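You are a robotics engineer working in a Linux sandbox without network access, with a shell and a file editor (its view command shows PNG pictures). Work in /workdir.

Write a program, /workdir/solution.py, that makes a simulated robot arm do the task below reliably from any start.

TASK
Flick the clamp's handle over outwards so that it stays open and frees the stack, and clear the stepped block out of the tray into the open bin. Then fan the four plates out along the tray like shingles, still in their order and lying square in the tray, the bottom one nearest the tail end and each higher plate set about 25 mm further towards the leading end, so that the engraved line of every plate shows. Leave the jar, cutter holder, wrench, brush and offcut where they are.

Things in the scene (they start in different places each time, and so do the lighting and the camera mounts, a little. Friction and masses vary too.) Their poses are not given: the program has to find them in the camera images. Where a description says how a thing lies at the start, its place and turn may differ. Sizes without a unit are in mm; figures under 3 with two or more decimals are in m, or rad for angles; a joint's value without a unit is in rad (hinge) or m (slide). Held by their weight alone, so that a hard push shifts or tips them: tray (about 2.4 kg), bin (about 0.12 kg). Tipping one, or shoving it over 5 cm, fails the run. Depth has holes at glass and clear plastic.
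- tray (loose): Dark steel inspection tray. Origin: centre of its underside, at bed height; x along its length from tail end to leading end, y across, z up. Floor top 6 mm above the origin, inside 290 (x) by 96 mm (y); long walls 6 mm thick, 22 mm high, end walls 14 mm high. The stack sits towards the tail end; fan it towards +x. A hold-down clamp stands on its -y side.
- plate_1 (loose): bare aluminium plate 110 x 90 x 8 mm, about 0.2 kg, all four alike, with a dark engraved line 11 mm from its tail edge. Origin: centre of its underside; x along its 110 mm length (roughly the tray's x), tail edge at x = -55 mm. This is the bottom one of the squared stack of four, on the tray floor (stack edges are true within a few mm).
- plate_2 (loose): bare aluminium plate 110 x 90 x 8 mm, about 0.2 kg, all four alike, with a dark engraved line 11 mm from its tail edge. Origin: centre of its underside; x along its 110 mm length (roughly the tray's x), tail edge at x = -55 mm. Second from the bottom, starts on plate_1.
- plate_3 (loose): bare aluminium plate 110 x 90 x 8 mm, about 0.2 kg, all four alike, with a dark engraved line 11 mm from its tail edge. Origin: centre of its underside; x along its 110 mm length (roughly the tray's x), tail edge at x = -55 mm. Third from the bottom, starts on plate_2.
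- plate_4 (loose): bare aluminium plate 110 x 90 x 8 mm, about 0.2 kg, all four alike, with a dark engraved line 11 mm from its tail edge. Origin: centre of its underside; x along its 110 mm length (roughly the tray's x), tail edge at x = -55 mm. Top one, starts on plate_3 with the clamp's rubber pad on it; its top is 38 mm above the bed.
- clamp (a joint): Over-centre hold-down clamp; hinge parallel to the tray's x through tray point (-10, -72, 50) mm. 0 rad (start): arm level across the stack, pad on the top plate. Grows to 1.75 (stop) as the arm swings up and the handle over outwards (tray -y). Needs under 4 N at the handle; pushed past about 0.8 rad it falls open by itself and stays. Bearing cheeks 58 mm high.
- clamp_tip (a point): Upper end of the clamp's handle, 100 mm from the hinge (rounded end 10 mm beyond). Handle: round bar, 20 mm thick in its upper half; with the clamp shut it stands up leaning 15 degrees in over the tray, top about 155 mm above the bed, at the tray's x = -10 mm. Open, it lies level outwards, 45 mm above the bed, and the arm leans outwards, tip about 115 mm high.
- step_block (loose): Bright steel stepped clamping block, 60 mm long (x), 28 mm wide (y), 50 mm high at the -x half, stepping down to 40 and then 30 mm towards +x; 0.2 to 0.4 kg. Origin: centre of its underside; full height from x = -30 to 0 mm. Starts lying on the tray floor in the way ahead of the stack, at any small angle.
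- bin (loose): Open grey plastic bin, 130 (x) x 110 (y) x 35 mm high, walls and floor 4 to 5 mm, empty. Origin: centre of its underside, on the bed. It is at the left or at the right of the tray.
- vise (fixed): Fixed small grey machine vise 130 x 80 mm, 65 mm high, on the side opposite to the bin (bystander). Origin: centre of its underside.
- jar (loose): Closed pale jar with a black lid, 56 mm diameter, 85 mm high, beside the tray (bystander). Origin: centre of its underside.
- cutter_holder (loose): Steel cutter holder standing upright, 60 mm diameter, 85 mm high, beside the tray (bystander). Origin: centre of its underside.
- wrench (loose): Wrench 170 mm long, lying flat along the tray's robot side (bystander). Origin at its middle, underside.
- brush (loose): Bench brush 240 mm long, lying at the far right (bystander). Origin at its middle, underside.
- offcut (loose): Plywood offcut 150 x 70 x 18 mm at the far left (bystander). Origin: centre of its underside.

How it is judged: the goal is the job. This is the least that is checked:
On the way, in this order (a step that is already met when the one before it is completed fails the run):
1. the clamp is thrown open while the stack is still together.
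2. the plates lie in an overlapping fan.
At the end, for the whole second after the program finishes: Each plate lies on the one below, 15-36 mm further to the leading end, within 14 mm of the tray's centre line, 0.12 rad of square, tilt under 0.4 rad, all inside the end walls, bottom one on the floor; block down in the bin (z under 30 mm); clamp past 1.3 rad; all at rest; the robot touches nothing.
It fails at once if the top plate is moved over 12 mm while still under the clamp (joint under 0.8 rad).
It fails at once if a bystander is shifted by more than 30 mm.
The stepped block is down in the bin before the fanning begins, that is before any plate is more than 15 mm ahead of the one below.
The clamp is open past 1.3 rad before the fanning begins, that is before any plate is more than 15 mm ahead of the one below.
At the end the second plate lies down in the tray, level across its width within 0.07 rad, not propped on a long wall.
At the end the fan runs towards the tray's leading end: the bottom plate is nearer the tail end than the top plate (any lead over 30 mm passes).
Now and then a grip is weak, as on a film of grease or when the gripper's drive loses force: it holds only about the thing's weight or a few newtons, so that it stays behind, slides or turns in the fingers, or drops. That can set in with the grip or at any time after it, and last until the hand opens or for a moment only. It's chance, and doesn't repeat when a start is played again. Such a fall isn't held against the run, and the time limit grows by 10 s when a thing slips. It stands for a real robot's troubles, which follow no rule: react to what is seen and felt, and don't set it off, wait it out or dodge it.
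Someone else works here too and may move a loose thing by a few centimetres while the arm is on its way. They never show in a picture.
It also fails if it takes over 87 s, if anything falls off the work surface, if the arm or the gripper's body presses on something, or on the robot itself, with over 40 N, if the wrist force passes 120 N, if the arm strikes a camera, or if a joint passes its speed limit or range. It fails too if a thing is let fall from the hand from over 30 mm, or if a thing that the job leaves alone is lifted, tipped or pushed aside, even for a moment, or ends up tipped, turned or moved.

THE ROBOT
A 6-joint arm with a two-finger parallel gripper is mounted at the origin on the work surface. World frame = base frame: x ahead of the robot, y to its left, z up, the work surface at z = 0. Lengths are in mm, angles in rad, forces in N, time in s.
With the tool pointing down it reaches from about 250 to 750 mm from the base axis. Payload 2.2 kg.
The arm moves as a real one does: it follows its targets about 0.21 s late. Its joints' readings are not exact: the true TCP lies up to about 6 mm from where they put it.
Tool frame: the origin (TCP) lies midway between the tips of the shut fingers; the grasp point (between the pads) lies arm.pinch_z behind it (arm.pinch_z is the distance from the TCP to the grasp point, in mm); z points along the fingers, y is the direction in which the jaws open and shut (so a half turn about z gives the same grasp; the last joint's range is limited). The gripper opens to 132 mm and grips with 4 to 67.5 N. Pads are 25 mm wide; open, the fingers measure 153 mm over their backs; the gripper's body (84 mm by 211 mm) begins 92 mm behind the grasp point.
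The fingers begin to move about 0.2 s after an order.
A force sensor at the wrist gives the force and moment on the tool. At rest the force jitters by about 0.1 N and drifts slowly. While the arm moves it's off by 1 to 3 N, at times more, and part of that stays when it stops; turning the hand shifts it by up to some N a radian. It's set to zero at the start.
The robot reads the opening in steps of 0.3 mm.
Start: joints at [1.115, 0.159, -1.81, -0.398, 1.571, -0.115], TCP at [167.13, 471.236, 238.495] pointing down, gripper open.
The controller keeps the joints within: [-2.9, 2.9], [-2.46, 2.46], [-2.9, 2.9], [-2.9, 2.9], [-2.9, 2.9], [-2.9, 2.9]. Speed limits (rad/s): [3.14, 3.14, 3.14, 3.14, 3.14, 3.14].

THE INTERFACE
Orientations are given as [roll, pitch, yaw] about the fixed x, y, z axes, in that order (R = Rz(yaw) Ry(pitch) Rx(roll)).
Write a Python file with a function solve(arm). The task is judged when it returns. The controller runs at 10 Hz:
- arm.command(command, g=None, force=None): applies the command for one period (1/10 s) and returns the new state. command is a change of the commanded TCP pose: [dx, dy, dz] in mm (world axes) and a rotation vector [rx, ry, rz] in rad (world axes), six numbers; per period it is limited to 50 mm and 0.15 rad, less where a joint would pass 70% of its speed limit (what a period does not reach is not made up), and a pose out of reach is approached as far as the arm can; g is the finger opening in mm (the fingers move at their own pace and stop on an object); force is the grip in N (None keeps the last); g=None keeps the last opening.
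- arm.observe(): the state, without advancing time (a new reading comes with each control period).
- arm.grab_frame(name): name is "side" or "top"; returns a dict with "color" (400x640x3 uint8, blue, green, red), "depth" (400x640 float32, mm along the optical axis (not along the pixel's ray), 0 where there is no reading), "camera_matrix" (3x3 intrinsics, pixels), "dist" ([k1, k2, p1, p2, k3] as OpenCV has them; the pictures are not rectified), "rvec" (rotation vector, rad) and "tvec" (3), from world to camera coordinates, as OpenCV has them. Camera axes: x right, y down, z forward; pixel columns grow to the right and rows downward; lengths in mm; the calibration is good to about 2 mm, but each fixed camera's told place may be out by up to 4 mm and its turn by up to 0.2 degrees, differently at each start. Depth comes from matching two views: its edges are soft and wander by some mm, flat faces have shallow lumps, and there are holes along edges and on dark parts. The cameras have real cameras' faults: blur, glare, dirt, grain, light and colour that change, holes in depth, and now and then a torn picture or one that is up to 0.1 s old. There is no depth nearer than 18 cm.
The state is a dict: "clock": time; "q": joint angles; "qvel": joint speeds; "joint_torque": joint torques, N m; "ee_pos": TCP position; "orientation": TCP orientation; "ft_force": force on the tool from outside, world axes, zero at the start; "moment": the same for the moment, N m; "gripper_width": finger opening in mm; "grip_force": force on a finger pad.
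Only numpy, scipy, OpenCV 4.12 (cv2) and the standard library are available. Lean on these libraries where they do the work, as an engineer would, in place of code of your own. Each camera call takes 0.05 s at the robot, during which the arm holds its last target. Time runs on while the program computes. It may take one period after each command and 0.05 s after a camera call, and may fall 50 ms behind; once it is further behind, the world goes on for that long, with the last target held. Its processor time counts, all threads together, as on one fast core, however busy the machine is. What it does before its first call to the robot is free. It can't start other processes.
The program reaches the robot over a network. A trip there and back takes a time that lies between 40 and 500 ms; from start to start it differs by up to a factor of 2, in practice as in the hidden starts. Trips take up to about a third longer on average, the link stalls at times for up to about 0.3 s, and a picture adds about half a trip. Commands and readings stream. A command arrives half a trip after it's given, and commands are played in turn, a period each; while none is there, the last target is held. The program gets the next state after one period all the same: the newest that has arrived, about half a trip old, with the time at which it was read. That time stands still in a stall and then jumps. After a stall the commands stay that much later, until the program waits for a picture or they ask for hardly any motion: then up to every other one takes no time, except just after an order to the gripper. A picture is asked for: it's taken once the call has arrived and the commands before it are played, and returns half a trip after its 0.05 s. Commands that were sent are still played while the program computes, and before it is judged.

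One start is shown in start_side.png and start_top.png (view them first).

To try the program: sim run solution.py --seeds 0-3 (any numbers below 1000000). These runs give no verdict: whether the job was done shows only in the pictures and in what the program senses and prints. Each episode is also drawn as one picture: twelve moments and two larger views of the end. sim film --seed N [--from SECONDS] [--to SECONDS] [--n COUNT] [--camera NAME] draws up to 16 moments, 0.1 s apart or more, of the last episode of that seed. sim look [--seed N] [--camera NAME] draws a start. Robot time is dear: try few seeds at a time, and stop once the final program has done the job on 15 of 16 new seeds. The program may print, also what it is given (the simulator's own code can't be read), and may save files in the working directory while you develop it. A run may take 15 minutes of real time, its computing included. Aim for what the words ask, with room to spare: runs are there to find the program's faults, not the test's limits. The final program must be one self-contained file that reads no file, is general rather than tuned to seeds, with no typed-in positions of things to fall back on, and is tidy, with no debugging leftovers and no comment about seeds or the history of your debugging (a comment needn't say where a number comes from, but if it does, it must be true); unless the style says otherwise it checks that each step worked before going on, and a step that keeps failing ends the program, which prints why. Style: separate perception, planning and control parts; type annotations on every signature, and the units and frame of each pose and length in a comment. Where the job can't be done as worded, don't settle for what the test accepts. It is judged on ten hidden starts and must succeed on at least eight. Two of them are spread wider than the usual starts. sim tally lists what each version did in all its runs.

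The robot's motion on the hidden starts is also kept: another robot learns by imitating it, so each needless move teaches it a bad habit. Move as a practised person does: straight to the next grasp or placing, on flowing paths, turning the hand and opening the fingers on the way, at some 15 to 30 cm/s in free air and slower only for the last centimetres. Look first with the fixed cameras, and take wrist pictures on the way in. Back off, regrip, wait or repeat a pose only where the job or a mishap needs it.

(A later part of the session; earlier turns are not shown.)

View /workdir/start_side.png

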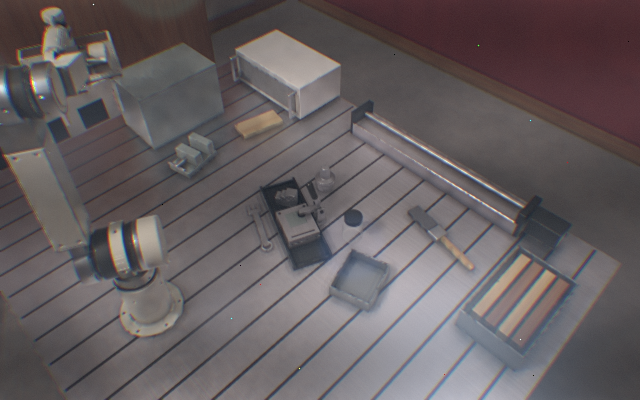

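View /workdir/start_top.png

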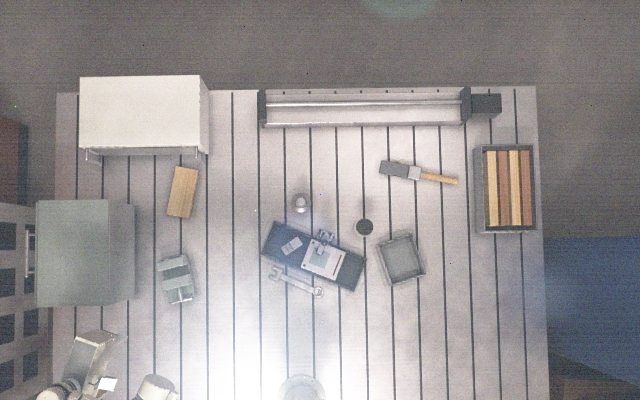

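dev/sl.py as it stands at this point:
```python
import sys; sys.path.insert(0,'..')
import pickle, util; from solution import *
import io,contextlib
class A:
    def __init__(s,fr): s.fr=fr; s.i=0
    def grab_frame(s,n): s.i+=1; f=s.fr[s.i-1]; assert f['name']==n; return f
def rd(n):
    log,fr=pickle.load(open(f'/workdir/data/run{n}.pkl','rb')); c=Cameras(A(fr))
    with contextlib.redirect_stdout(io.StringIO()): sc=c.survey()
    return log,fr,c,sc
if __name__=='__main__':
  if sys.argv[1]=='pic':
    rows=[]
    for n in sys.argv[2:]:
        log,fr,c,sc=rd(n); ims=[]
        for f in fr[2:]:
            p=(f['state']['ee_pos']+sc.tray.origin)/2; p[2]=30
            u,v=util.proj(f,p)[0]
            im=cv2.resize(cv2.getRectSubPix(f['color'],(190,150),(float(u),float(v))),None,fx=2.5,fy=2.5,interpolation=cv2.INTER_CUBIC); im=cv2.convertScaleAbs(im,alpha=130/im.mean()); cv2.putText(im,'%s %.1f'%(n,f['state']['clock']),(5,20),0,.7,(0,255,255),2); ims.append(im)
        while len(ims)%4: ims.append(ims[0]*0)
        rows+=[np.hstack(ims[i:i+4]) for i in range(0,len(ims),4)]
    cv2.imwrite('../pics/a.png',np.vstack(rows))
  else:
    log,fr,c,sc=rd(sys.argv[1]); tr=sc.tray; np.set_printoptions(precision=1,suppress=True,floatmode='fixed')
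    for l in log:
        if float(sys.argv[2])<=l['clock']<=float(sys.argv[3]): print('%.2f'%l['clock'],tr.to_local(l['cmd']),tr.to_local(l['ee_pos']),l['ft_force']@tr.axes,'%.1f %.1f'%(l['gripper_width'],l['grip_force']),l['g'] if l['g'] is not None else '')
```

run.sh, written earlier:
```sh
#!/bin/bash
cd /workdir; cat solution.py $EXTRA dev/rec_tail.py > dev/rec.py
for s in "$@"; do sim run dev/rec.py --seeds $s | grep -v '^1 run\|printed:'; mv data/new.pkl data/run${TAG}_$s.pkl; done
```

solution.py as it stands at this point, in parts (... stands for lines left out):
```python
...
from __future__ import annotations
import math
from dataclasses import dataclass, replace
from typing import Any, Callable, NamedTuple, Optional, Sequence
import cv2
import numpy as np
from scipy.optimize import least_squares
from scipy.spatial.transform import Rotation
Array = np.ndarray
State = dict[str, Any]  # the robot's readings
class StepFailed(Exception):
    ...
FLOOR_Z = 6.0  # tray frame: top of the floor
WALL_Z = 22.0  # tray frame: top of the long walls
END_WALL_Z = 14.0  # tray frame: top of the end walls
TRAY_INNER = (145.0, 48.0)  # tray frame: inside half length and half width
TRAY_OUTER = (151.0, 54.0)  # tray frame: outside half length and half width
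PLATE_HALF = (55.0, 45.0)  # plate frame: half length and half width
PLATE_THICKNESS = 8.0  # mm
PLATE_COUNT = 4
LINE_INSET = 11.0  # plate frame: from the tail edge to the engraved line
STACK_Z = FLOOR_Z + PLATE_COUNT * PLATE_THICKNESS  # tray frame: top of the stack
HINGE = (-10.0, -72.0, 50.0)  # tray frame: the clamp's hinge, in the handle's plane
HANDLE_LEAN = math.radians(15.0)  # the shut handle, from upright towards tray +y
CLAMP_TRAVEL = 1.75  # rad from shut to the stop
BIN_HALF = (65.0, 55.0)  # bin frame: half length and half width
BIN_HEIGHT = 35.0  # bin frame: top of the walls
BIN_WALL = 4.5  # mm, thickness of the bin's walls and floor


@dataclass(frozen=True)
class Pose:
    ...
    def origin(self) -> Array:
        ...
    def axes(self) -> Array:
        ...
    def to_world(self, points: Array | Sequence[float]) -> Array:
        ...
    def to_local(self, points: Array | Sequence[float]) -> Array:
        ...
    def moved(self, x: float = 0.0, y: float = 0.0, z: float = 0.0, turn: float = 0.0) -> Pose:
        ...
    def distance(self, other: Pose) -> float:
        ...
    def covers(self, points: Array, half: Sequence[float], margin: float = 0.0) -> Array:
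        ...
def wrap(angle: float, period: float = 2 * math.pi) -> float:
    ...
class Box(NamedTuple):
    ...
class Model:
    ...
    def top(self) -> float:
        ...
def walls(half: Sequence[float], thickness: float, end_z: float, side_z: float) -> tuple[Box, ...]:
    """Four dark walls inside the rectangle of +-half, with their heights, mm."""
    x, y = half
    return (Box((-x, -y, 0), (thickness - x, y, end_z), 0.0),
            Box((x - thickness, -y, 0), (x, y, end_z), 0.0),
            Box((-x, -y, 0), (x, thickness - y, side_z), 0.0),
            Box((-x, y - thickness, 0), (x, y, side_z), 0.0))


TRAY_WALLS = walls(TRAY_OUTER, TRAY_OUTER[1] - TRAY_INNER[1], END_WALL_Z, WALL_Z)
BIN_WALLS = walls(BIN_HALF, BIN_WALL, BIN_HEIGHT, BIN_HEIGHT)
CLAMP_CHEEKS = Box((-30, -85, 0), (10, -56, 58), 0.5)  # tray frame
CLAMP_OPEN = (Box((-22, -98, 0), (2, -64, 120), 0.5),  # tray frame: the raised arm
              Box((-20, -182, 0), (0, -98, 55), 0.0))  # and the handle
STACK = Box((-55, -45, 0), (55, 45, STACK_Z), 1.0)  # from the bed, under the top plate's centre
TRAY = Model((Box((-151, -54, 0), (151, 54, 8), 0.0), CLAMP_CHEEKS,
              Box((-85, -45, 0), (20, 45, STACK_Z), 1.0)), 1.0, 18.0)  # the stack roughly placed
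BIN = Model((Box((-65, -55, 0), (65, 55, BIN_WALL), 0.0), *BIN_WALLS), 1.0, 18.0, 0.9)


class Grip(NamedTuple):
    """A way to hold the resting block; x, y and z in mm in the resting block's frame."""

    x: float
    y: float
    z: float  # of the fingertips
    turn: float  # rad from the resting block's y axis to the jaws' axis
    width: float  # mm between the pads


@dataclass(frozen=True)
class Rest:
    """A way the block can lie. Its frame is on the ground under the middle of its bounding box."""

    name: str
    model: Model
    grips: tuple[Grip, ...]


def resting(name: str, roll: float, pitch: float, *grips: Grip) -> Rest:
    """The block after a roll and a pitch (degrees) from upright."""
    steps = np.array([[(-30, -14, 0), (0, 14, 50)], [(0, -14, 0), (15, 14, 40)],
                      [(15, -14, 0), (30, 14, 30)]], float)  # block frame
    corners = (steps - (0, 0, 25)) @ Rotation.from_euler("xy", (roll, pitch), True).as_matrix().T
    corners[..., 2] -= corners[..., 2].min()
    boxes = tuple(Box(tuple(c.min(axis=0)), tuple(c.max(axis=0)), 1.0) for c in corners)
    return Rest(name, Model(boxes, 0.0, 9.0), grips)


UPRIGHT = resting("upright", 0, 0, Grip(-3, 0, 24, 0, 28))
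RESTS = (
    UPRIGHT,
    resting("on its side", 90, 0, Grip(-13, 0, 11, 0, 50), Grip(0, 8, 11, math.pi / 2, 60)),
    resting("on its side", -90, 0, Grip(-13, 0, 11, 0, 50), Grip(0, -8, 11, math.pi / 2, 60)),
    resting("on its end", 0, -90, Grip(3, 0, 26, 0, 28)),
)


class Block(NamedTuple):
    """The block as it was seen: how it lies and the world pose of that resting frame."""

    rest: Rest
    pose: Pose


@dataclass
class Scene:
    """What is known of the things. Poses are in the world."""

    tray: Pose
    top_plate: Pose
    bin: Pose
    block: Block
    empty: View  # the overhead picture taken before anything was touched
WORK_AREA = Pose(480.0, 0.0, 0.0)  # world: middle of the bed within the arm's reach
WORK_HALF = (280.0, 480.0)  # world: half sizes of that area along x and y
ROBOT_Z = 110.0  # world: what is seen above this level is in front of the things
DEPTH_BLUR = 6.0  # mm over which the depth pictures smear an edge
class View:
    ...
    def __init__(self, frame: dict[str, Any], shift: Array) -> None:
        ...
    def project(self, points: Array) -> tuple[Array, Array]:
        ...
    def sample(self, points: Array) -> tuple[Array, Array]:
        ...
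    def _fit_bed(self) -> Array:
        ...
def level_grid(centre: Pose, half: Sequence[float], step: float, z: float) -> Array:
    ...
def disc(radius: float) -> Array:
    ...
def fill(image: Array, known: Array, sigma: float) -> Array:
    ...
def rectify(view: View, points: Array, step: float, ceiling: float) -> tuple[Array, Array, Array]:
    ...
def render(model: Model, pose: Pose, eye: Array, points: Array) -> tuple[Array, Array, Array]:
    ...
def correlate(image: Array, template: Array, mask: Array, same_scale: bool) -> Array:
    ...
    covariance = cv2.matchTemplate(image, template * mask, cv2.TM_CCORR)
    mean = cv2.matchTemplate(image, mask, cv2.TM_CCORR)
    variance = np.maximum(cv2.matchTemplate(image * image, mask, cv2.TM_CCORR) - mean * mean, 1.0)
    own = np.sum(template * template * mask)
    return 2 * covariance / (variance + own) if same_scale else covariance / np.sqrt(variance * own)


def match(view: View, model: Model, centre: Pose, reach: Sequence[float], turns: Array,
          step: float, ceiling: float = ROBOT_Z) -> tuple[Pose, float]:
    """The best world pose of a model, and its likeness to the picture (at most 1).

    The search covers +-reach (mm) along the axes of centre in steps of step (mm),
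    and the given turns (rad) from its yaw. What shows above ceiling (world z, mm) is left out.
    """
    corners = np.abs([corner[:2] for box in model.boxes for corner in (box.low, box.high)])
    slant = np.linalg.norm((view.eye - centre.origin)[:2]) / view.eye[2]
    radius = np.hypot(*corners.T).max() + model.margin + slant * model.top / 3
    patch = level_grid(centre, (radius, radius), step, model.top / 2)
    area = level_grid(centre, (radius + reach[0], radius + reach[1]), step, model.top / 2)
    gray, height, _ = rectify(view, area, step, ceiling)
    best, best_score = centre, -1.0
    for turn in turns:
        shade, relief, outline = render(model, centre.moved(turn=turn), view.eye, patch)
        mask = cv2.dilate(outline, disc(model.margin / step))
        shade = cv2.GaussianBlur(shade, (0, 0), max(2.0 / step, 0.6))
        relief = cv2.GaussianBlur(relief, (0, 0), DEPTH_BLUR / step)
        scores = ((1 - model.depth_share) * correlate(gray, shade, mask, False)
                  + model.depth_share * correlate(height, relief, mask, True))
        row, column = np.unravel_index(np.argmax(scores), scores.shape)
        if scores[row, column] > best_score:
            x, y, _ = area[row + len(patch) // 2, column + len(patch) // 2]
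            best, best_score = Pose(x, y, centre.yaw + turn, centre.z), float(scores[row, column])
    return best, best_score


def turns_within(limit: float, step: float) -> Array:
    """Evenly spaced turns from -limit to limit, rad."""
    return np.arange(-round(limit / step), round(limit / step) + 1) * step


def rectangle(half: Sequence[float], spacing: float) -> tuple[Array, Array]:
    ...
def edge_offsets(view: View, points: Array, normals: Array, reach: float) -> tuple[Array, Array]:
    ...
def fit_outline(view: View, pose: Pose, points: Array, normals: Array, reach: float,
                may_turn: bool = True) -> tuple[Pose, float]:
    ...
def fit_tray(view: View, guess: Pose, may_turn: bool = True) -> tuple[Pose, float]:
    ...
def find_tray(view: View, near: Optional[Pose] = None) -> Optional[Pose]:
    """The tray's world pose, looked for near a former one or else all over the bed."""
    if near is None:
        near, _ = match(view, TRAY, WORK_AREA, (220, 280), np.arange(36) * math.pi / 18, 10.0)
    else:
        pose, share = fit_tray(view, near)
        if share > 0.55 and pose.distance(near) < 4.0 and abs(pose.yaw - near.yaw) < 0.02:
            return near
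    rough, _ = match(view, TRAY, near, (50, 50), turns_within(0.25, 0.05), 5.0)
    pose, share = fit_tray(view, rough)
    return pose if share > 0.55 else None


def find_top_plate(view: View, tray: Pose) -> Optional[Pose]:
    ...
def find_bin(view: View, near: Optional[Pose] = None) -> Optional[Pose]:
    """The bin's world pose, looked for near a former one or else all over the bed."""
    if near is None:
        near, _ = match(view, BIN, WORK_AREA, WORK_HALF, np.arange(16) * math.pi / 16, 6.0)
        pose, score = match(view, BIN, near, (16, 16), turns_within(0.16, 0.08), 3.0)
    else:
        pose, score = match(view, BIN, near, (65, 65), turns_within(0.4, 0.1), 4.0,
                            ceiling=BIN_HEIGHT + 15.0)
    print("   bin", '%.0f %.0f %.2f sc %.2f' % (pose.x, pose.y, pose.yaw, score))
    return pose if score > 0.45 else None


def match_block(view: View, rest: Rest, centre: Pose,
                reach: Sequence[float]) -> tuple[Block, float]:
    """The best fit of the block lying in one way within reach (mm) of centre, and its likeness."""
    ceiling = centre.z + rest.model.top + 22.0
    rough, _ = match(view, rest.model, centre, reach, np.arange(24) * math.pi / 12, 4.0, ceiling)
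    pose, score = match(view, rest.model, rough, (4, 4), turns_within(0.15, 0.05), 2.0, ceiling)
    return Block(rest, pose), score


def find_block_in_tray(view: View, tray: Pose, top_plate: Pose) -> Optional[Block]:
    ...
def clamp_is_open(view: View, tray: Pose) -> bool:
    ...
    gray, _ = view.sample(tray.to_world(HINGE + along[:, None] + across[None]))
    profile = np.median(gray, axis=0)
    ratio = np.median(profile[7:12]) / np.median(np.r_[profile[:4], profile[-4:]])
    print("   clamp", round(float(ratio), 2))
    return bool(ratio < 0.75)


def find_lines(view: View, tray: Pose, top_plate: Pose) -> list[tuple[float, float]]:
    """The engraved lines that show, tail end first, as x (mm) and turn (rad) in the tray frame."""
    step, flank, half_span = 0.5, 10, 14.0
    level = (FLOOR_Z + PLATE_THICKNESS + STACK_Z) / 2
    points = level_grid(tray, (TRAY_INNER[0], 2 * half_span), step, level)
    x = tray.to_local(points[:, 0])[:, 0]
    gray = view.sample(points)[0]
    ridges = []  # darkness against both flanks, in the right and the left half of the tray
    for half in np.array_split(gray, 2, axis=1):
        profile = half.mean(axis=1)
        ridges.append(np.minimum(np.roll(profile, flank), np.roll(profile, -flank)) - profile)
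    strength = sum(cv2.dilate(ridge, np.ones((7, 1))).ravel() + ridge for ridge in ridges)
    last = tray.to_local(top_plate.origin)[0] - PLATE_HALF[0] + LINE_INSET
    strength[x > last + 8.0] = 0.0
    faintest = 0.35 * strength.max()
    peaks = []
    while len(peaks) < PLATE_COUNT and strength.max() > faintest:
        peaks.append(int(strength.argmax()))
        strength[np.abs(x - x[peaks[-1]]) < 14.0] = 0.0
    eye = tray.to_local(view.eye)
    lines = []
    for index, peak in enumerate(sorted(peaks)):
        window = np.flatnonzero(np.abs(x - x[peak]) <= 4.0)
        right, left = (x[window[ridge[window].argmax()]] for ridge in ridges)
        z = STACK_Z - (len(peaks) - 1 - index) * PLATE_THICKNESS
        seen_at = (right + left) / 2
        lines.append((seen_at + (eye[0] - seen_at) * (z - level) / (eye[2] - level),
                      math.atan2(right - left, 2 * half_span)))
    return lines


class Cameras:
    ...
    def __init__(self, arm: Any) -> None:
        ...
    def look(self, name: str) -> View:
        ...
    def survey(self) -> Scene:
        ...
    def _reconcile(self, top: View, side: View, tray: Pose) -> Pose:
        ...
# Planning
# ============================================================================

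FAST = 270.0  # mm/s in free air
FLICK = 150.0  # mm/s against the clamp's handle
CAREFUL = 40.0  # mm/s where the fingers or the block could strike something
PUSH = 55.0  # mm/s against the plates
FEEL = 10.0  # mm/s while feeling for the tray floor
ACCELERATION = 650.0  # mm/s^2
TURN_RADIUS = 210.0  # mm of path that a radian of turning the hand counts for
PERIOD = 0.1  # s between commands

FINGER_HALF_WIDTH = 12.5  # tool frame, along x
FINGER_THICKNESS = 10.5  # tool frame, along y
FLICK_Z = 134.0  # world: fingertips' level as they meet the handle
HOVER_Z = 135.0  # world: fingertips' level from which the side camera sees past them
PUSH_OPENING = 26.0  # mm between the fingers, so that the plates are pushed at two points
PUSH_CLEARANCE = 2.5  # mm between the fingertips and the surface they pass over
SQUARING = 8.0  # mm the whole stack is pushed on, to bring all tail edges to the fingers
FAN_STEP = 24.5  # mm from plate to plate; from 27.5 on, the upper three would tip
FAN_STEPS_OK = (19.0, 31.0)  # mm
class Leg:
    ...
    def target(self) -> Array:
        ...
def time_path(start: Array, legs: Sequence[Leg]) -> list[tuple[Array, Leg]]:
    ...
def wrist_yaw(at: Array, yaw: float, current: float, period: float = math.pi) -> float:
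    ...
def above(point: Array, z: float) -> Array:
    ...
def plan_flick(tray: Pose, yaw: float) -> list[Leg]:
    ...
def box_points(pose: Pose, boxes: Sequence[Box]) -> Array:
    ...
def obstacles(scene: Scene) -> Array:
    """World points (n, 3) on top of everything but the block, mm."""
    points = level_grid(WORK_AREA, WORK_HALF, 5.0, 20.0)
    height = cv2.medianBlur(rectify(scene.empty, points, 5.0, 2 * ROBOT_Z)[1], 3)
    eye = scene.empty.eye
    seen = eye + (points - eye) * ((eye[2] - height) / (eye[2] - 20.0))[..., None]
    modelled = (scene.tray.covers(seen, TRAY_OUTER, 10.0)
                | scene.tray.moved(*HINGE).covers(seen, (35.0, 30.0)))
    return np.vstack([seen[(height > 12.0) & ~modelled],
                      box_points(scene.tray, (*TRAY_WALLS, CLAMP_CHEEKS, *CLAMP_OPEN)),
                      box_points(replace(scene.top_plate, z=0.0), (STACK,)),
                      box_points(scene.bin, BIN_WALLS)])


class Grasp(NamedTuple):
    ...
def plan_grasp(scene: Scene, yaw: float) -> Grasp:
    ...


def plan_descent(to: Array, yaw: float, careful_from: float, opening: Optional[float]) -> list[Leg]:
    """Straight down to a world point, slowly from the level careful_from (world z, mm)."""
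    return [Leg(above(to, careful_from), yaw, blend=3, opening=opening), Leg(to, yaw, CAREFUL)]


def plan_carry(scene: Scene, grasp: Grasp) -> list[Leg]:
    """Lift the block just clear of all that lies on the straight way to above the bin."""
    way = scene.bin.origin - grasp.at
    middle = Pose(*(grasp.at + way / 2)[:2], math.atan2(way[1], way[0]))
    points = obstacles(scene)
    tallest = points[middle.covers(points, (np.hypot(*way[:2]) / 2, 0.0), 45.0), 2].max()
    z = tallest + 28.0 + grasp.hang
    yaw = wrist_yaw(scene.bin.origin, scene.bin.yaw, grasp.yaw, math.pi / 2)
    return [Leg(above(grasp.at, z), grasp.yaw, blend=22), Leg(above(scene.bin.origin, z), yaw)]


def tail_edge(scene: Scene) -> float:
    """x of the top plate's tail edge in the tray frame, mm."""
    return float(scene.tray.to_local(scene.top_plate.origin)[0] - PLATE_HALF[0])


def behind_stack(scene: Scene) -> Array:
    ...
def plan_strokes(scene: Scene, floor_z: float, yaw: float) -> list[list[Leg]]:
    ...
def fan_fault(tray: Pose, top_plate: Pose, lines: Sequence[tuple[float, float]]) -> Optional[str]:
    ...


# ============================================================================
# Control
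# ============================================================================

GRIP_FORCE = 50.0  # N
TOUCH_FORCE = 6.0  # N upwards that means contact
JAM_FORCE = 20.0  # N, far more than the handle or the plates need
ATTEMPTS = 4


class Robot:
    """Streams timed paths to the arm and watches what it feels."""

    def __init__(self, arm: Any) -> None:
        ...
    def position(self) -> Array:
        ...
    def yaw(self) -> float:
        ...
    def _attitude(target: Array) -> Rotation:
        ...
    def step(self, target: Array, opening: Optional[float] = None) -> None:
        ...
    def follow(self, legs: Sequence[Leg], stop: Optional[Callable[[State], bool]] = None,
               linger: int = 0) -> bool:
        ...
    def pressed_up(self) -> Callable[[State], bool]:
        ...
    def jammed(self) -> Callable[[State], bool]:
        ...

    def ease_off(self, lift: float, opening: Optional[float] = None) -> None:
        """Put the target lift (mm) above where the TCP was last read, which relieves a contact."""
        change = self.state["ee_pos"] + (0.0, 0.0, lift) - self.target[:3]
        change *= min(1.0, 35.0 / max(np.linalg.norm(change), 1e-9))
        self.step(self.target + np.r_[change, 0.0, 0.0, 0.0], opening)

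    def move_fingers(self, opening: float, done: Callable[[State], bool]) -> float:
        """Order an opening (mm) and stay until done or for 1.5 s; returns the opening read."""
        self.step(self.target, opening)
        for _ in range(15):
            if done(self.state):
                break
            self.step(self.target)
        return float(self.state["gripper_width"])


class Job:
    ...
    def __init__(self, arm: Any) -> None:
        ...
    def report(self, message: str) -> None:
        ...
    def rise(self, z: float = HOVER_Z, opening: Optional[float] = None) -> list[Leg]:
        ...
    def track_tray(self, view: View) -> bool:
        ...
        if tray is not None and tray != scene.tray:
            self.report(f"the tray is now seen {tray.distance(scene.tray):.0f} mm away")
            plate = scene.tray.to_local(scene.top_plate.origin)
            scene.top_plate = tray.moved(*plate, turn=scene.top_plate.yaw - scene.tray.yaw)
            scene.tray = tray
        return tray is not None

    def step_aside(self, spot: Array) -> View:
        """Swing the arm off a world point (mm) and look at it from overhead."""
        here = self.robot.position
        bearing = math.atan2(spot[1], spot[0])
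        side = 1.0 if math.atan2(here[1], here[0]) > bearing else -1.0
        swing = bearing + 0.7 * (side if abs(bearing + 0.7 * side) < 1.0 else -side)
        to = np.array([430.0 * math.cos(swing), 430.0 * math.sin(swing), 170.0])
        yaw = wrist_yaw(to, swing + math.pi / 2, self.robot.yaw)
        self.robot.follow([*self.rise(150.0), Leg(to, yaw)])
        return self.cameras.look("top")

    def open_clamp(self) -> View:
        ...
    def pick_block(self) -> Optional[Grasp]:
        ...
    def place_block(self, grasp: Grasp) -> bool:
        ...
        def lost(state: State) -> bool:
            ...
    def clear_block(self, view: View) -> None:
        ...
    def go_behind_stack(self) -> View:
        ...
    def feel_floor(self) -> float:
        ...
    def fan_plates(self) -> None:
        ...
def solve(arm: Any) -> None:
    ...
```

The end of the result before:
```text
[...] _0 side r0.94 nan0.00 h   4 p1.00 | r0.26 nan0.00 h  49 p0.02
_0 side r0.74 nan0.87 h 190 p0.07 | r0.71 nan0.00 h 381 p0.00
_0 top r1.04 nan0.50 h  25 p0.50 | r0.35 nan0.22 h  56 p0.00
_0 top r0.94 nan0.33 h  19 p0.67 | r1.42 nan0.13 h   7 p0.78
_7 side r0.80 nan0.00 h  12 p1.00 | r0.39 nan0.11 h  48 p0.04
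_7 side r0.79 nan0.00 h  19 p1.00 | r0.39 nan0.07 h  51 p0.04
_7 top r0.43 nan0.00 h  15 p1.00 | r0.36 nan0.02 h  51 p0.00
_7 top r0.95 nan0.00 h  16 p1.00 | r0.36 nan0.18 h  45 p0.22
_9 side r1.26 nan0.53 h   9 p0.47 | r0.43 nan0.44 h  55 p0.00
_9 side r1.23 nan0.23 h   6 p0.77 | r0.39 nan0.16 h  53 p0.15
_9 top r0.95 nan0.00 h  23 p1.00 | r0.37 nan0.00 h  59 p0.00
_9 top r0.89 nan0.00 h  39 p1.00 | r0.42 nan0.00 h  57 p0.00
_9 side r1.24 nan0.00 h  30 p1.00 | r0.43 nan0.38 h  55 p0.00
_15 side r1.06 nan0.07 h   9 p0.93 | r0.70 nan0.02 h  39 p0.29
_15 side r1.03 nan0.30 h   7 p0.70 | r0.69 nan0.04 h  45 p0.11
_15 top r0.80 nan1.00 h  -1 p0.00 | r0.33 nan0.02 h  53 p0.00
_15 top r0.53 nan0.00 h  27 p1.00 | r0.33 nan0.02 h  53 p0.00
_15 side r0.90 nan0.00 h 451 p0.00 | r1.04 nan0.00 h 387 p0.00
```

```bash
cd /workdir; python3 - <<'E'
s=open('solution.py').read()
def rep(a,b):
    global s
    assert s.count(a)==1,a
    s=s.replace(a,b)
def between(a,b,new):
    global s
    i=s.index(a); j=s.index(b,i) if b else len(s); s=s[:i]+new+s[j:]

rep("Model(boxes, 0.0, 9.0)","Model(boxes, 0.0, 9.0, 0.65)")
between("def match(view","def turns_within",'''def match(views: Sequence[View], model: Model, centre: Pose, reach: Sequence[float], turns: Array,
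          step: float, ceiling: float = ROBOT_Z) -> tuple[Pose, float]:
    """The best world pose of a model, and its mean likeness to the pictures (at most 1).

    The search covers +-reach (mm) along the axes of centre in steps of step (mm),
    and the given turns (rad) from its yaw. What shows above ceiling (world z, mm) is left out.
    """
    corners = np.abs([corner[:2] for box in model.boxes for corner in (box.low, box.high)])
    slant = max(np.linalg.norm((view.eye - centre.origin)[:2]) / view.eye[2] for view in views)
    radius = np.hypot(*corners.T).max() + model.margin + slant * model.top / 3
    patch = level_grid(centre, (radius, radius), step, model.top / 2)
    area = level_grid(centre, (radius + reach[0], radius + reach[1]), step, model.top / 2)
    pictures = [rectify(view, area, step, ceiling) for view in views]
    best, best_score = centre, -1.0
    for turn in turns:
        scores = 0.0
        for view, (gray, height, _) in zip(views, pictures):
            shade, relief, outline = render(model, centre.moved(turn=turn), view.eye, patch)
            mask = cv2.dilate(outline, disc(model.margin / step))
            shade = cv2.GaussianBlur(shade, (0, 0), max(2.0 / step, 0.6))
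            relief = cv2.GaussianBlur(relief, (0, 0), DEPTH_BLUR / step)
            scores += ((1 - model.depth_share) * correlate(gray, shade, mask, False)
                       + model.depth_share * correlate(height, relief, mask, True)) / len(views)
        row, column = np.unravel_index(np.argmax(scores), scores.shape)
        if scores[row, column] > best_score:
            x, y, _ = area[row + len(patch) // 2, column + len(patch) // 2]
            best, best_score = Pose(x, y, centre.yaw + turn, centre.z), float(scores[row, column])
    return best, best_score


''')
s=s.replace("match(view, TRAY","match([view], TRAY").replace("match(view, BIN","match([view], BIN")
between("def match_block(","def find_lines",'''def match_block(views: Sequence[View], rest: Rest, centre: Pose,
                reach: Sequence[float]) -> tuple[Block, float]:
    """The best fit of the block lying in one way within reach (mm) of centre, and its likeness."""
    ceiling = centre.z + BLOCK_LENGTH + 12.0
    rough, _ = match(views, rest.model, centre, reach, np.arange(24) * math.pi / 12, 4.0, ceiling)
    pose, score = match(views, rest.model, rough, (4, 4), turns_within(0.15, 0.05), 2.0, ceiling)
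    return Block(rest, pose), score


def find_block_in_tray(view: View, tray: Pose, top_plate: Pose) -> Optional[Block]:
    """The block, if it stands upright on the tray floor ahead of the stack."""
    free_from = tray.to_local(top_plate.origin)[0] + PLATE_HALF[0]  # tray frame
    centre = tray.moved(x=(free_from + TRAY_INNER[0]) / 2, z=FLOOR_Z)
    block, score = match_block([view], UPRIGHT, centre, ((TRAY_INNER[0] - free_from) / 2 - 14, 36))
    print("   block", "%.1f %.1f %.2f sc %.2f" % (*tray.to_local(block.pose.origin)[:2], wrap(block.pose.yaw - tray.yaw), score))
    return block if score > 0.65 else None


def block_shows_in_bin(view: View, bin_pose: Pose) -> bool:
    """Whether the block stands upright on the bin's floor."""
    _, score = match_block([view], UPRIGHT, bin_pose.moved(z=BIN_WALL), (32, 24))
    print("   in bin %.2f" % score)
    return score > 0.6


def find_fallen_block(top: View, side: View, scene: Scene, near: Array) -> Optional[Block]:
    """The block wherever and however it lies within about 200 mm of a world point."""
    step = 4.0
    points = level_grid(Pose(near[0], near[1], 0.0), (200, 200), step, 30.0)
    _, now, hidden = rectify(top, points, step, ROBOT_Z)
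    _, before, was_hidden = rectify(scene.first_view, points, step, ROBOT_Z)
    before[scene.tray.covers(points, TRAY_OUTER, 10.0)] = FLOOR_Z
    before[scene.top_plate.covers(points, PLATE_HALF, 4.0)] = STACK_Z
    clamp = scene.tray.moved(HINGE[0], HINGE[1] - 50.0).covers(points, (30.0, 75.0))
    growth = cv2.GaussianBlur(np.where(hidden | was_hidden | clamp, 0, now - before), (0, 0), 2.5)
    spot = points[np.unravel_index(growth.argmax(), growth.shape)]
    ground = 0.0
    for pose, half, level in ((scene.bin, BIN_HALF, BIN_WALL), (scene.tray, TRAY_OUTER, FLOOR_Z),
                              (scene.top_plate, PLATE_HALF, STACK_Z)):
        if pose.covers(spot, half):
            ground = level
    rests = RESTS
    if ground in (0.0, STACK_Z):  # as bright as the block, which then shows only in depth
        rests = [replace(rest, model=replace(rest.model, depth_share=1.0)) for rest in RESTS]
    fits = [match_block([top, side], rest, Pose(spot[0], spot[1], 0.0, ground), (24, 24))
            for rest in rests]
    print("   fallen %.0f at" % growth.max(), spot.round(), ground, ["%.2f" % f[1] for f in fits])
    block, score = max(fits, key=lambda fit: fit[1])
    return block if score > 0.45 else None


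def clamp_is_open(view: View, tray: Pose) -> bool:
    """Whether the black handle shows where it lies at the stop, above the brighter bed."""
    angle = CLAMP_TRAVEL - HANDLE_LEAN  # from upright towards tray -y
    along = np.arange(60.0, 101.0, 4.0)[:, None] * (0.0, -math.sin(angle), math.cos(angle))
    across = np.arange(-27.0, 28.0, 3.0)[:, None] * (1.0, 0.0, 0.0)
    points = tray.to_world(HINGE + along[:, None] + across[None])
    gray, height = view.sample(points)
    handle, beside = np.abs(across[:, 0]) < 7.0, np.abs(across[:, 0]) > 17.0
    elsewhere = np.abs(height - points[..., 2])[:, handle] > 25.0  # holes in depth do not count
    return bool(elsewhere.mean() < 0.6
                and np.median(gray[:, handle]) < 0.9 * np.median(gray[:, beside]))


''')
s=s.replace("scene.empty","scene.first_view").replace("    empty: View ","    first_view: View ")
rep("BIN_HALF = (65","BLOCK_LENGTH = 60.0  # mm\nBIN_HALF = (65")
rep("FEEL = 10.0","FEEL = 8.0")
rep("TOUCH_FORCE = 6.0  # N upwards that means contact","TOUCH_FORCE = 5.0  # N upwards that means contact")

between("    def move_fingers(","class Job",'''    def wait(self, done: Callable[[State], bool], opening: Optional[float] = None) -> None:
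        """Stay until done, for 1.5 s at most, after ordering an opening (mm) if one is given."""
        self.step(self.target, opening)
        for _ in range(15):
            if done(self.state):
                break
            self.step(self.target)


''')
between("    def step_aside(",None,'''    def step_aside(self, spot: Array) -> tuple[View, View]:
        """Swing the arm to the left of a world point (mm), where it hides it from neither camera,
        and follow tray and bin in new pictures; returns the top and the side one."""
        bearing = min(math.atan2(spot[1], spot[0]) + 0.7, 1.4)
        to = np.array([420.0 * math.cos(bearing), 420.0 * math.sin(bearing), 175.0])
        yaw = wrist_yaw(to, bearing + math.pi / 2, self.robot.yaw)
        self.robot.follow([*self.rise(170.0), Leg(to, yaw)], linger=1)
        top, side = self.cameras.look("top"), self.cameras.look("side")
        if not self.track_tray(top):
            self.track_tray(side)
        self.scene.bin = find_bin(side, self.scene.bin) or self.scene.bin
        return top, side

    # ------------------------------------------------------------------ clamp

    def open_clamp(self) -> View:
        """Flick the handle over and go on to above the block; returns the last picture."""
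        robot, scene = self.robot, self.scene
        for _ in range(ATTEMPTS):
            legs = self.rise(175.0) + plan_flick(scene.tray, robot.yaw)
            grasp = plan_grasp(scene, legs[-1].yaw)
            legs.append(Leg(above(grasp.at, HOVER_Z), grasp.yaw, opening=grasp.opening))
            if robot.follow(legs, robot.jammed()):
                view = self.cameras.look("side")
                self.track_tray(view)
                if clamp_is_open(view, scene.tray):
                    return view
            else:
                robot.ease_off(10.0)
            view, _ = self.step_aside(scene.tray.origin)
            if clamp_is_open(view, scene.tray):
                return view
            self.report("the clamp is still shut")
        raise StepFailed("the clamp does not stay open")

    # ------------------------------------------------------------------ block

    def track_block(self, view: View) -> bool:
        """Follow the block if it has been moved in the tray; False if it is not seen there."""
        scene = self.scene
        block = find_block_in_tray(view, scene.tray, scene.top_plate)
        if block is None:
            return False
        known = scene.block.pose
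        if block.pose.distance(known) > 8.0 or abs(wrap(block.pose.yaw - known.yaw, math.pi)) > 0.3:
            self.report(f"the block is now seen {block.pose.distance(known):.0f} mm away")
            scene.block = block
        return True

    def search_block(self, near: Array) -> None:
        """Find the block, with the arm out of the way, near a world point (mm)."""
        scene = self.scene
        for _ in range(ATTEMPTS):
            top, side = self.step_aside(near)
            block = find_fallen_block(top, side, scene, near)
            if block is not None:
                scene.block = block
                self.report(f"the block is found {block.rest.name}")
                return
            near = (near + scene.block.pose.origin) / 2
        raise StepFailed("the block cannot be found")

    def pick_block(self, grasp: Grasp) -> bool:
        """Go down and shut the fingers on the block; False if it is not between them."""
        robot = self.robot
        legs = plan_descent(grasp.at, grasp.yaw, grasp.top + 4.0, grasp.opening)
        way = np.linalg.norm((grasp.at - robot.position)[:2])
        if way > 5.0 or abs(grasp.yaw - robot.yaw) > 0.1:
            level = robot.position[2] - (20.0 if way < 50.0 else 0.0)
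            legs.insert(0, Leg(above(grasp.at, level), grasp.yaw, blend=25, opening=grasp.opening))
        if not robot.follow(legs, robot.pressed_up()):
            robot.ease_off(10.0)
            self.report("a finger met something on the way down")
            return False
        robot.wait(lambda state: state["gripper_width"] < grasp.width + 2.0, opening=0.0)
        width = robot.state["gripper_width"]
        if abs(width - grasp.width) > 12.0:
            self.report(f"the fingers shut to {width:.0f} mm, which is not the block's width")
            robot.wait(lambda state: state["gripper_width"] > width + 5.0, max(grasp.opening, width + 12))
            return False
        return True

    def place_block(self, grasp: Grasp) -> bool:
        """Carry the held block over and set it down in the bin; False if it slips on the way."""
        robot, scene = self.robot, self.scene

        def slipped(state: State) -> bool:
            return state["gripper_width"] < SLIPPED_WIDTH

        if not robot.follow(plan_carry(scene, grasp), slipped):
            return False
        scene.bin = find_bin(self.cameras.look("side"), scene.bin) or scene.bin
        yaw = wrist_yaw(scene.bin.origin, scene.bin.yaw, robot.yaw, math.pi / 2)
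        down = above(scene.bin.origin, BIN_WALL + grasp.hang)
        legs = [Leg(above(down, robot.position[2] - 8.0), yaw, blend=12),
                *plan_descent(down, yaw, down[2] + 18.0, None)]
        pressed = robot.pressed_up()
        if not robot.follow(legs, lambda state: slipped(state) or pressed(state)):
            if slipped(robot.state):
                return False
            robot.ease_off(0.0)
        width = robot.state["gripper_width"]
        robot.wait(lambda state: state["gripper_width"] > width + 3.0, opening=width + 16.0)
        return True

    def clear_block(self, view: View) -> None:
        """Bring the block into the bin and go on to above the stack's tail end."""
        robot, scene = self.robot, self.scene
        if not self.track_block(view):
            self.search_block(scene.block.pose.origin)
        for _ in range(ATTEMPTS + 1):
            grasp = plan_grasp(scene, robot.yaw)
            if self.pick_block(grasp) and self.place_block(grasp):
                view = self.go_behind_stack()
                if (block_shows_in_bin(view, scene.bin)
                        or block_shows_in_bin(self.cameras.look("side"), scene.bin)):
                    return
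                lost_at = scene.bin.origin
            else:
                lost_at = robot.state["ee_pos"]
                self.report("the block is not in the hand")
                if self.block_stayed_in_tray(grasp, lost_at):
                    continue
            self.search_block(lost_at)
            if scene.bin.covers(scene.block.pose.origin, BIN_HALF, -15.0) and scene.block.rest.down:
                self.go_behind_stack()
                return
        raise StepFailed("the block cannot be brought into the bin")

    def block_stayed_in_tray(self, grasp: Grasp, lost_at: Array) -> bool:
        """If the block was lost (world point, mm) at the grasp, look from above it once more."""
        if (np.linalg.norm((lost_at - grasp.at)[:2]) > 25.0 or self.scene.block.rest is not UPRIGHT
                or self.scene.block.pose.z != FLOOR_Z):
            return False
        self.robot.follow([*self.rise(80.0),
                           Leg(above(grasp.at, HOVER_Z), grasp.yaw, opening=grasp.opening)])
        view = self.cameras.look("side")
        self.track_tray(view)
        return self.track_block(view)

    # ----------------------------------------------------------------- plates

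    def go_behind_stack(self) -> View:
        """Go to above the stack's tail end and follow tray and stack in a picture from overhead."""
        robot, scene = self.robot, self.scene
        spot = behind_stack(scene)
        yaw = wrist_yaw(spot, scene.tray.yaw, robot.yaw)
        level = max(clear_level(scene, robot.position, spot) + 25.0, 90.0)
        robot.follow([*self.rise(level), Leg(above(spot, level), yaw, opening=PUSH_OPENING)])
        view = self.cameras.look("top")
        if not self.track_tray(view):
            view, _ = self.step_aside(scene.tray.origin)
        plate = find_top_plate(view, scene.tray)
        if plate is not None and plate.distance(scene.top_plate) > 3.0:
            self.report(f"the top plate is now seen {plate.distance(scene.top_plate):.0f} mm away")
            scene.top_plate = plate
        return view

    def feel_floor(self) -> float:
        """Lower the fingers behind the stack; returns the TCP's z reading on the floor, mm."""
        robot = self.robot
        spot = behind_stack(self.scene)
        yaw = wrist_yaw(spot, self.scene.tray.yaw, robot.yaw)
        legs = [Leg(above(spot, robot.position[2] - 15.0), yaw, blend=15, opening=PUSH_OPENING),
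                *plan_descent(above(spot, FLOOR_Z + 5.0), yaw, STACK_Z + 4.0, PUSH_OPENING),
                Leg(above(spot, FLOOR_Z - 12.0), yaw, FEEL)]
        if robot.follow(legs, robot.pressed_up(), linger=4):
            raise StepFailed("the tray floor cannot be felt")
        floor_z = float(robot.state["ee_pos"][2])
        robot.ease_off(6.0)
        robot.wait(lambda state: state["ee_pos"][2] > floor_z + 0.4)
        print("   floor", round(floor_z, 1))
        return floor_z

    def fan_plates(self) -> None:
        robot, scene = self.robot, self.scene
        floor_z = self.feel_floor()
        tail = tail_edge(scene)
        for stroke in plan_strokes(scene, floor_z, robot.yaw):
            robot.follow(stroke, linger=1)
        x, _, z = scene.tray.to_local(robot.position)
        robot.follow([Leg(scene.tray.to_world([x - 12.0, 0.0, z + 12.0]), robot.yaw, blend=8),
                      Leg(scene.tray.to_world([tail - 85.0, 0.0, HOVER_Z]), robot.yaw)], linger=1)
        view = self.cameras.look("top")
        self.track_tray(view)
        plate = find_top_plate(view, scene.tray)
        lines = find_lines(view, scene.tray, plate)
        print("   fan", np.round(np.diff([x for x, _ in lines]), 1), np.round([a for _, a in lines], 2),
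              "err", round(lines[-1][0] - LINE_INSET - tail - SQUARING - 3 * FAN_STEP, 1),
              np.round([scene.tray.to_local(plate.origin)[1], plate.yaw - scene.tray.yaw], 2), fan_fault(scene.tray, plate, lines))


def solve(arm: Any) -> None:
    cv2.setNumThreads(1)
    try:
        job = Job(arm)
        view = job.open_clamp()
        job.report("the clamp is open")
        job.clear_block(view)
        job.report("the block is in the bin")
        job.fan_plates()
        job.report("the plates are fanned")
    except StepFailed as failure:
        print(f"Stopped: {failure}")
''')
between("def plan_carry(","def tail_edge",'''def clear_level(scene: Scene, start: Array, end: Array) -> float:
    """World z (mm) of the tallest thing beside the straight way between two world points."""
    way = end - start
    middle = Pose(*(start + way / 2)[:2], math.atan2(way[1], way[0]))
    points = obstacles(scene)
    passed = middle.covers(points, (np.hypot(*way[:2]) / 2, 0.0), 45.0)
    return float(points[passed, 2].max(initial=BIN_HEIGHT))


def plan_carry(scene: Scene, grasp: Grasp) -> list[Leg]:
    """Lift the block just clear of all that lies on the straight way to above the bin."""
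    z = clear_level(scene, grasp.at, scene.bin.origin) + 28.0 + grasp.hang
    yaw = wrist_yaw(scene.bin.origin, scene.bin.yaw, grasp.yaw, math.pi / 2)
    return [Leg(above(grasp.at, z), grasp.yaw, blend=22), Leg(above(scene.bin.origin, z), yaw)]


''')
rep("ATTEMPTS = 4","SLIPPED_WIDTH = 20.0  # mm, less than any width of the block\nATTEMPTS = 4")
rep('''    grips: tuple[Grip, ...]

''','''    grips: tuple[Grip, ...]

    @property
    def down(self) -> bool:
        """Whether the block lies down rather than standing on end."""
        return self.model.top < BLOCK_LENGTH - 1.0

''')
open('solution.py','w').write(s)
E
dev/run.sh 0 7 9 15; cd dev;  python3 sl.py _0 15.5 20
```

```text
seed 0: ran (23.14 s, 0.4 s of it while the program computed)
  peaks (forces smoothed over 0.04 s; joint_speed as a share of its limit): {'wrist_N': 16.91, 'joint_speed': 0.26}
       gap [-6.7  6.   0. ] 0.71
       block 96.2 -0.5 -2.93 sc 0.90
       bin 445 -327 3.03 sc 0.87
      5.7 s  the clamp is open
       block 104.1 0.0 0.10 sc 0.78
       bin 445 -327 3.03 sc 0.68
       in bin 0.92
     13.5 s  the block is in the bin
       floor 5.3
       fan [22.8 24.  24.5] [ 0.    0.    0.   -0.02] err -4.8 [-2.48 -0.  ] None
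     21.5 s  the plates are fanned
seed 0 drawn, picture: /workdir/pics/film_23_0.png
seed 7: ran (24.65 s, 0.42 s of it while the program computed)
  peaks (forces smoothed over 0.04 s; joint_speed as a share of its limit): {'wrist_N': 17.97, 'joint_speed': 0.33}
       gap [4.  2.7 0. ] 0.8
       block 97.5 2.0 1.42 sc 0.91
       bin 354 234 2.91 sc 0.83
      6.1 s  the clamp is open
       block 95.5 4.0 1.42 sc 0.79
       bin 354 234 2.81 sc 0.71
       in bin 0.85
     14.6 s  the block is in the bin
       floor 5.4
       fan [22.7 26.2 22.9] [ 0.    0.   -0.02  0.  ] err -5.2 [-4.22 -0.  ] None
     22.9 s  the plates are fanned
seed 7 drawn, picture: /workdir/pics/film_24_7.png
seed 9: ran (29.21 s, 0.48 s of it while the program computed)
  peaks (forces smoothed over 0.04 s; joint_speed as a share of its limit): {'wrist_N': 16.06, 'joint_speed': 0.27}; upsets: ['bin was moved 22 mm at 13.8 s']
       gap [4.5 9.6 0. ] 0.83
       block 79.2 7.0 0.62 sc 0.95
       bin 449 375 3.03 sc 0.71
      6.0 s  the clamp is open
       block 76.9 8.0 0.57 sc 0.85
      9.1 s  the block is not in the hand
       block 78.2 8.7 0.67 sc 0.89
       bin 428 361 2.93 sc 0.61
       in bin 0.87
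     19.2 s  the block is in the bin
       floor 5.1
       fan [24.6 24.8 23.1] [0. 0. 0. 0.] err -4.2 [ 2.48 -0.01] None
     27.5 s  the plates are fanned
seed 9 drawn, picture: /workdir/pics/film_25_9.png
seed 15: ran (25.89 s, 0.4 s of it while the program computed)
  peaks (forces smoothed over 0.04 s; joint_speed as a share of its limit): {'wrist_N': 25.07, 'joint_speed': 0.39}
       gap [-4.6 -3.6  0. ] 0.62
       block 76.9 4.0 -1.47 sc 0.93
       bin 471 -271 3.03 sc 0.85
      6.1 s  the clamp is open
       block 74.9 6.0 -1.52 sc 0.86
       bin 471 -271 2.93 sc 0.62
       in bin 0.90
     15.8 s  the block is in the bin
       floor 5.3
       fan [24.6 24.8 21.5] [0. 0. 0. 0.] err -4.6 [-8.27 -0.  ] None
     24.1 s  the plates are fanned
seed 15 drawn, picture: /workdir/pics/film_26_15.png
15.52 [-110.2   -0.0    7.5] [-109.9    0.1   11.8] [-0.1 -0.0  0.0] 26.0 0.0 
15.62 [-110.2   -0.0    6.7] [-109.9   -0.1   10.6] [ 0.3 -0.6  0.1] 26.0 0.0 
15.70 [-110.2   -0.0    5.9] [-109.9   -0.1    9.9] [ 0.1 -0.4  0.1] 26.0 0.0 
15.82 [-110.2   -0.0    5.2] [-109.9   -0.1    8.8] [ 0.2 -0.3  0.0] 26.0 0.0 
15.92 [-110.2   -0.0    4.4] [-109.9   -0.1    8.1] [ 0.2 -0.4 -0.1] 26.0 0.0 
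16.01 [-110.2   -0.0    3.6] [-109.9   -0.1    7.3] [ 0.2 -0.1  0.3] 26.0 0.0 
16.12 [-110.2   -0.0    2.8] [-109.9   -0.1    6.4] [ 0.2 -0.4 -0.0] 26.0 0.0 
16.22 [-110.2   -0.0    2.1] [-109.8   -0.0    5.7] [-0.2 -0.4  0.0] 26.0 0.0 
16.32 [-110.2   -0.0    1.3] [-109.6   -0.3    5.3] [-1.2  4.9  8.6] 26.0 4.2 
16.40 [-109.6   -0.3   11.3] [-109.6   -0.7    5.3] [-1.4  5.8 12.3] 26.0 6.1 
16.52 [-109.6   -0.3   11.3] [-109.6   -1.5    5.3] [-1.1  5.5 16.6] 26.0 8.2 
16.61 [-109.6   -0.3   11.3] [-109.6   -1.5    5.3] [-1.2  5.1 15.5] 26.0 7.8 
16.73 [-109.6   -0.3   11.3] [-109.3    0.1    5.4] [ 0.4 -0.9  0.8] 26.0 0.5 
16.82 [-109.6   -0.3   11.3] [-108.9    1.6    6.5] [ 0.4 -0.3  0.0] 26.0 0.0 
16.93 [-110.0   -0.1    8.7] [-108.8    1.5    8.5] [ 0.1 -0.6 -0.1] 26.0 0.0 
17.02 [-106.6   -0.0    7.8] [-108.8    1.3    9.9] [ 0.0 -0.2  0.3] 26.0 0.0 
17.12 [-101.1   -0.0    7.8] [-108.8    1.2   10.2] [ 0.1 -0.2 -0.1] 26.0 0.0 
17.23 [-95.7  -0.0   7.8] [-108.6    1.3   10.2] [-0.2 -0.4 -0.1] 26.0 0.0 
17.31 [-90.3  -0.0   7.8] [-106.8    1.4   10.2] [-0.4  0.0 -0.2] 26.0 0.0 
17.42 [-87.2  -0.0   7.8] [-102.6    0.5   11.0] [-0.2 -0.2 -0.2] 26.0 0.0 
17.52 [-87.2  -0.0   7.8] [-97.7  -0.2  10.7] [ 0.5 -0.3 -0.7] 26.0 0.0 
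17.62 [-88.1   0.0  10.5] [-92.8  -0.1   9.8] [ 0.7 -0.2 -0.3] 26.0 0.0 
17.72 [-89.4  -0.0  14.9] [-89.7  -0.3   9.5] [-1.0  0.5  1.1] 26.0 0.6 
17.82 [-86.4  -0.0  15.8] [-88.1  -0.4   9.5] [-0.7 -0.3 -0.9] 26.0 0.5 
17.92 [-81.2   0.0  15.8] [-87.9  -0.1   9.4] [-0.2 -0.9  0.2] 26.0 0.3 
18.01 [-76.0   0.0  15.8] [-88.0   0.9  10.1] [-0.7 -0.0 -0.8] 26.0 0.2 
18.11 [-70.8  -0.0  15.8] [-86.5   0.9  12.6] [-1.4  0.0 -1.1] 26.0 0.6 
18.20 [-65.6  -0.0  15.8] [-83.2   0.3  14.6] [-1.6 -0.2 -1.1] 26.0 0.4 
18.32 [-62.7  -0.0  15.8] [-77.4  -0.0  15.9] [-0.7 -0.5 -0.2] 26.0 0.4 
18.38 [-62.7  -0.0  15.8] [-74.9  -0.0  16.2] [-0.5 -0.4 -0.2] 26.0 0.4 
18.52 [-63.6   0.0  18.5] [-67.7  -0.2  17.0] [-0.7 -0.2 -0.6] 26.0 0.4 
18.60 [-64.9  -0.0  22.9] [-65.1  -0.3  17.3] [-0.3  0.3 -0.6] 26.0 0.3 
18.69 [-61.9  -0.0  23.8] [-63.5  -0.4  17.5] [-0.5 -0.2 -0.7] 26.0 0.4 
18.82 [-56.7   0.0  23.8] [-62.9  -0.1  17.5] [-0.1 -0.4 -0.6] 26.0 0.2 
18.92 [-51.5   0.0  23.8] [-62.9   0.6  18.9] [-0.3 -0.5 -0.8] 26.0 0.3 
19.02 [-46.3  -0.0  23.8] [-62.7   0.1  22.0] [-0.7 -0.3 -0.1] 26.0 0.0 
19.11 [-41.1   0.0  23.8] [-61.0  -0.2  23.6] [-1.2 -0.3 -0.4] 26.0 0.4 
19.21 [-38.2   0.0  23.8] [-57.3  -0.1  24.2] [-0.7  0.0 -0.3] 26.0 0.3 
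19.32 [-38.2   0.0  23.8] [-51.7  -0.2  24.9] [-0.8 -0.3 -0.8] 26.0 0.3 
19.39 [-39.1   0.0  26.5] [-48.2  -0.4  25.4] [-0.5 -0.1 -0.9] 26.0 0.3 
19.50 [-40.4   0.0  30.9] [-43.1  -0.7  26.3] [-0.1 -0.3 -0.3] 26.0 0.2 
19.62 [-37.4   0.0  31.8] [-39.7  -0.4  26.6] [ 0.0 -0.5  0.5] 26.0 0.3 
19.70 [-32.2   0.0  31.8] [-39.4   0.3  26.5] [-0.2 -0.7 -0.6] 26.0 0.2 
19.80 [-27.0   0.0  31.8] [-39.1   0.8  28.3] [-0.6  0.1 -0.6] 26.0 0.3 
19.93 [-21.8   0.0  31.8] [-36.2   0.1  31.1] [-0.7 -0.2  0.1] 26.0 0.1
```

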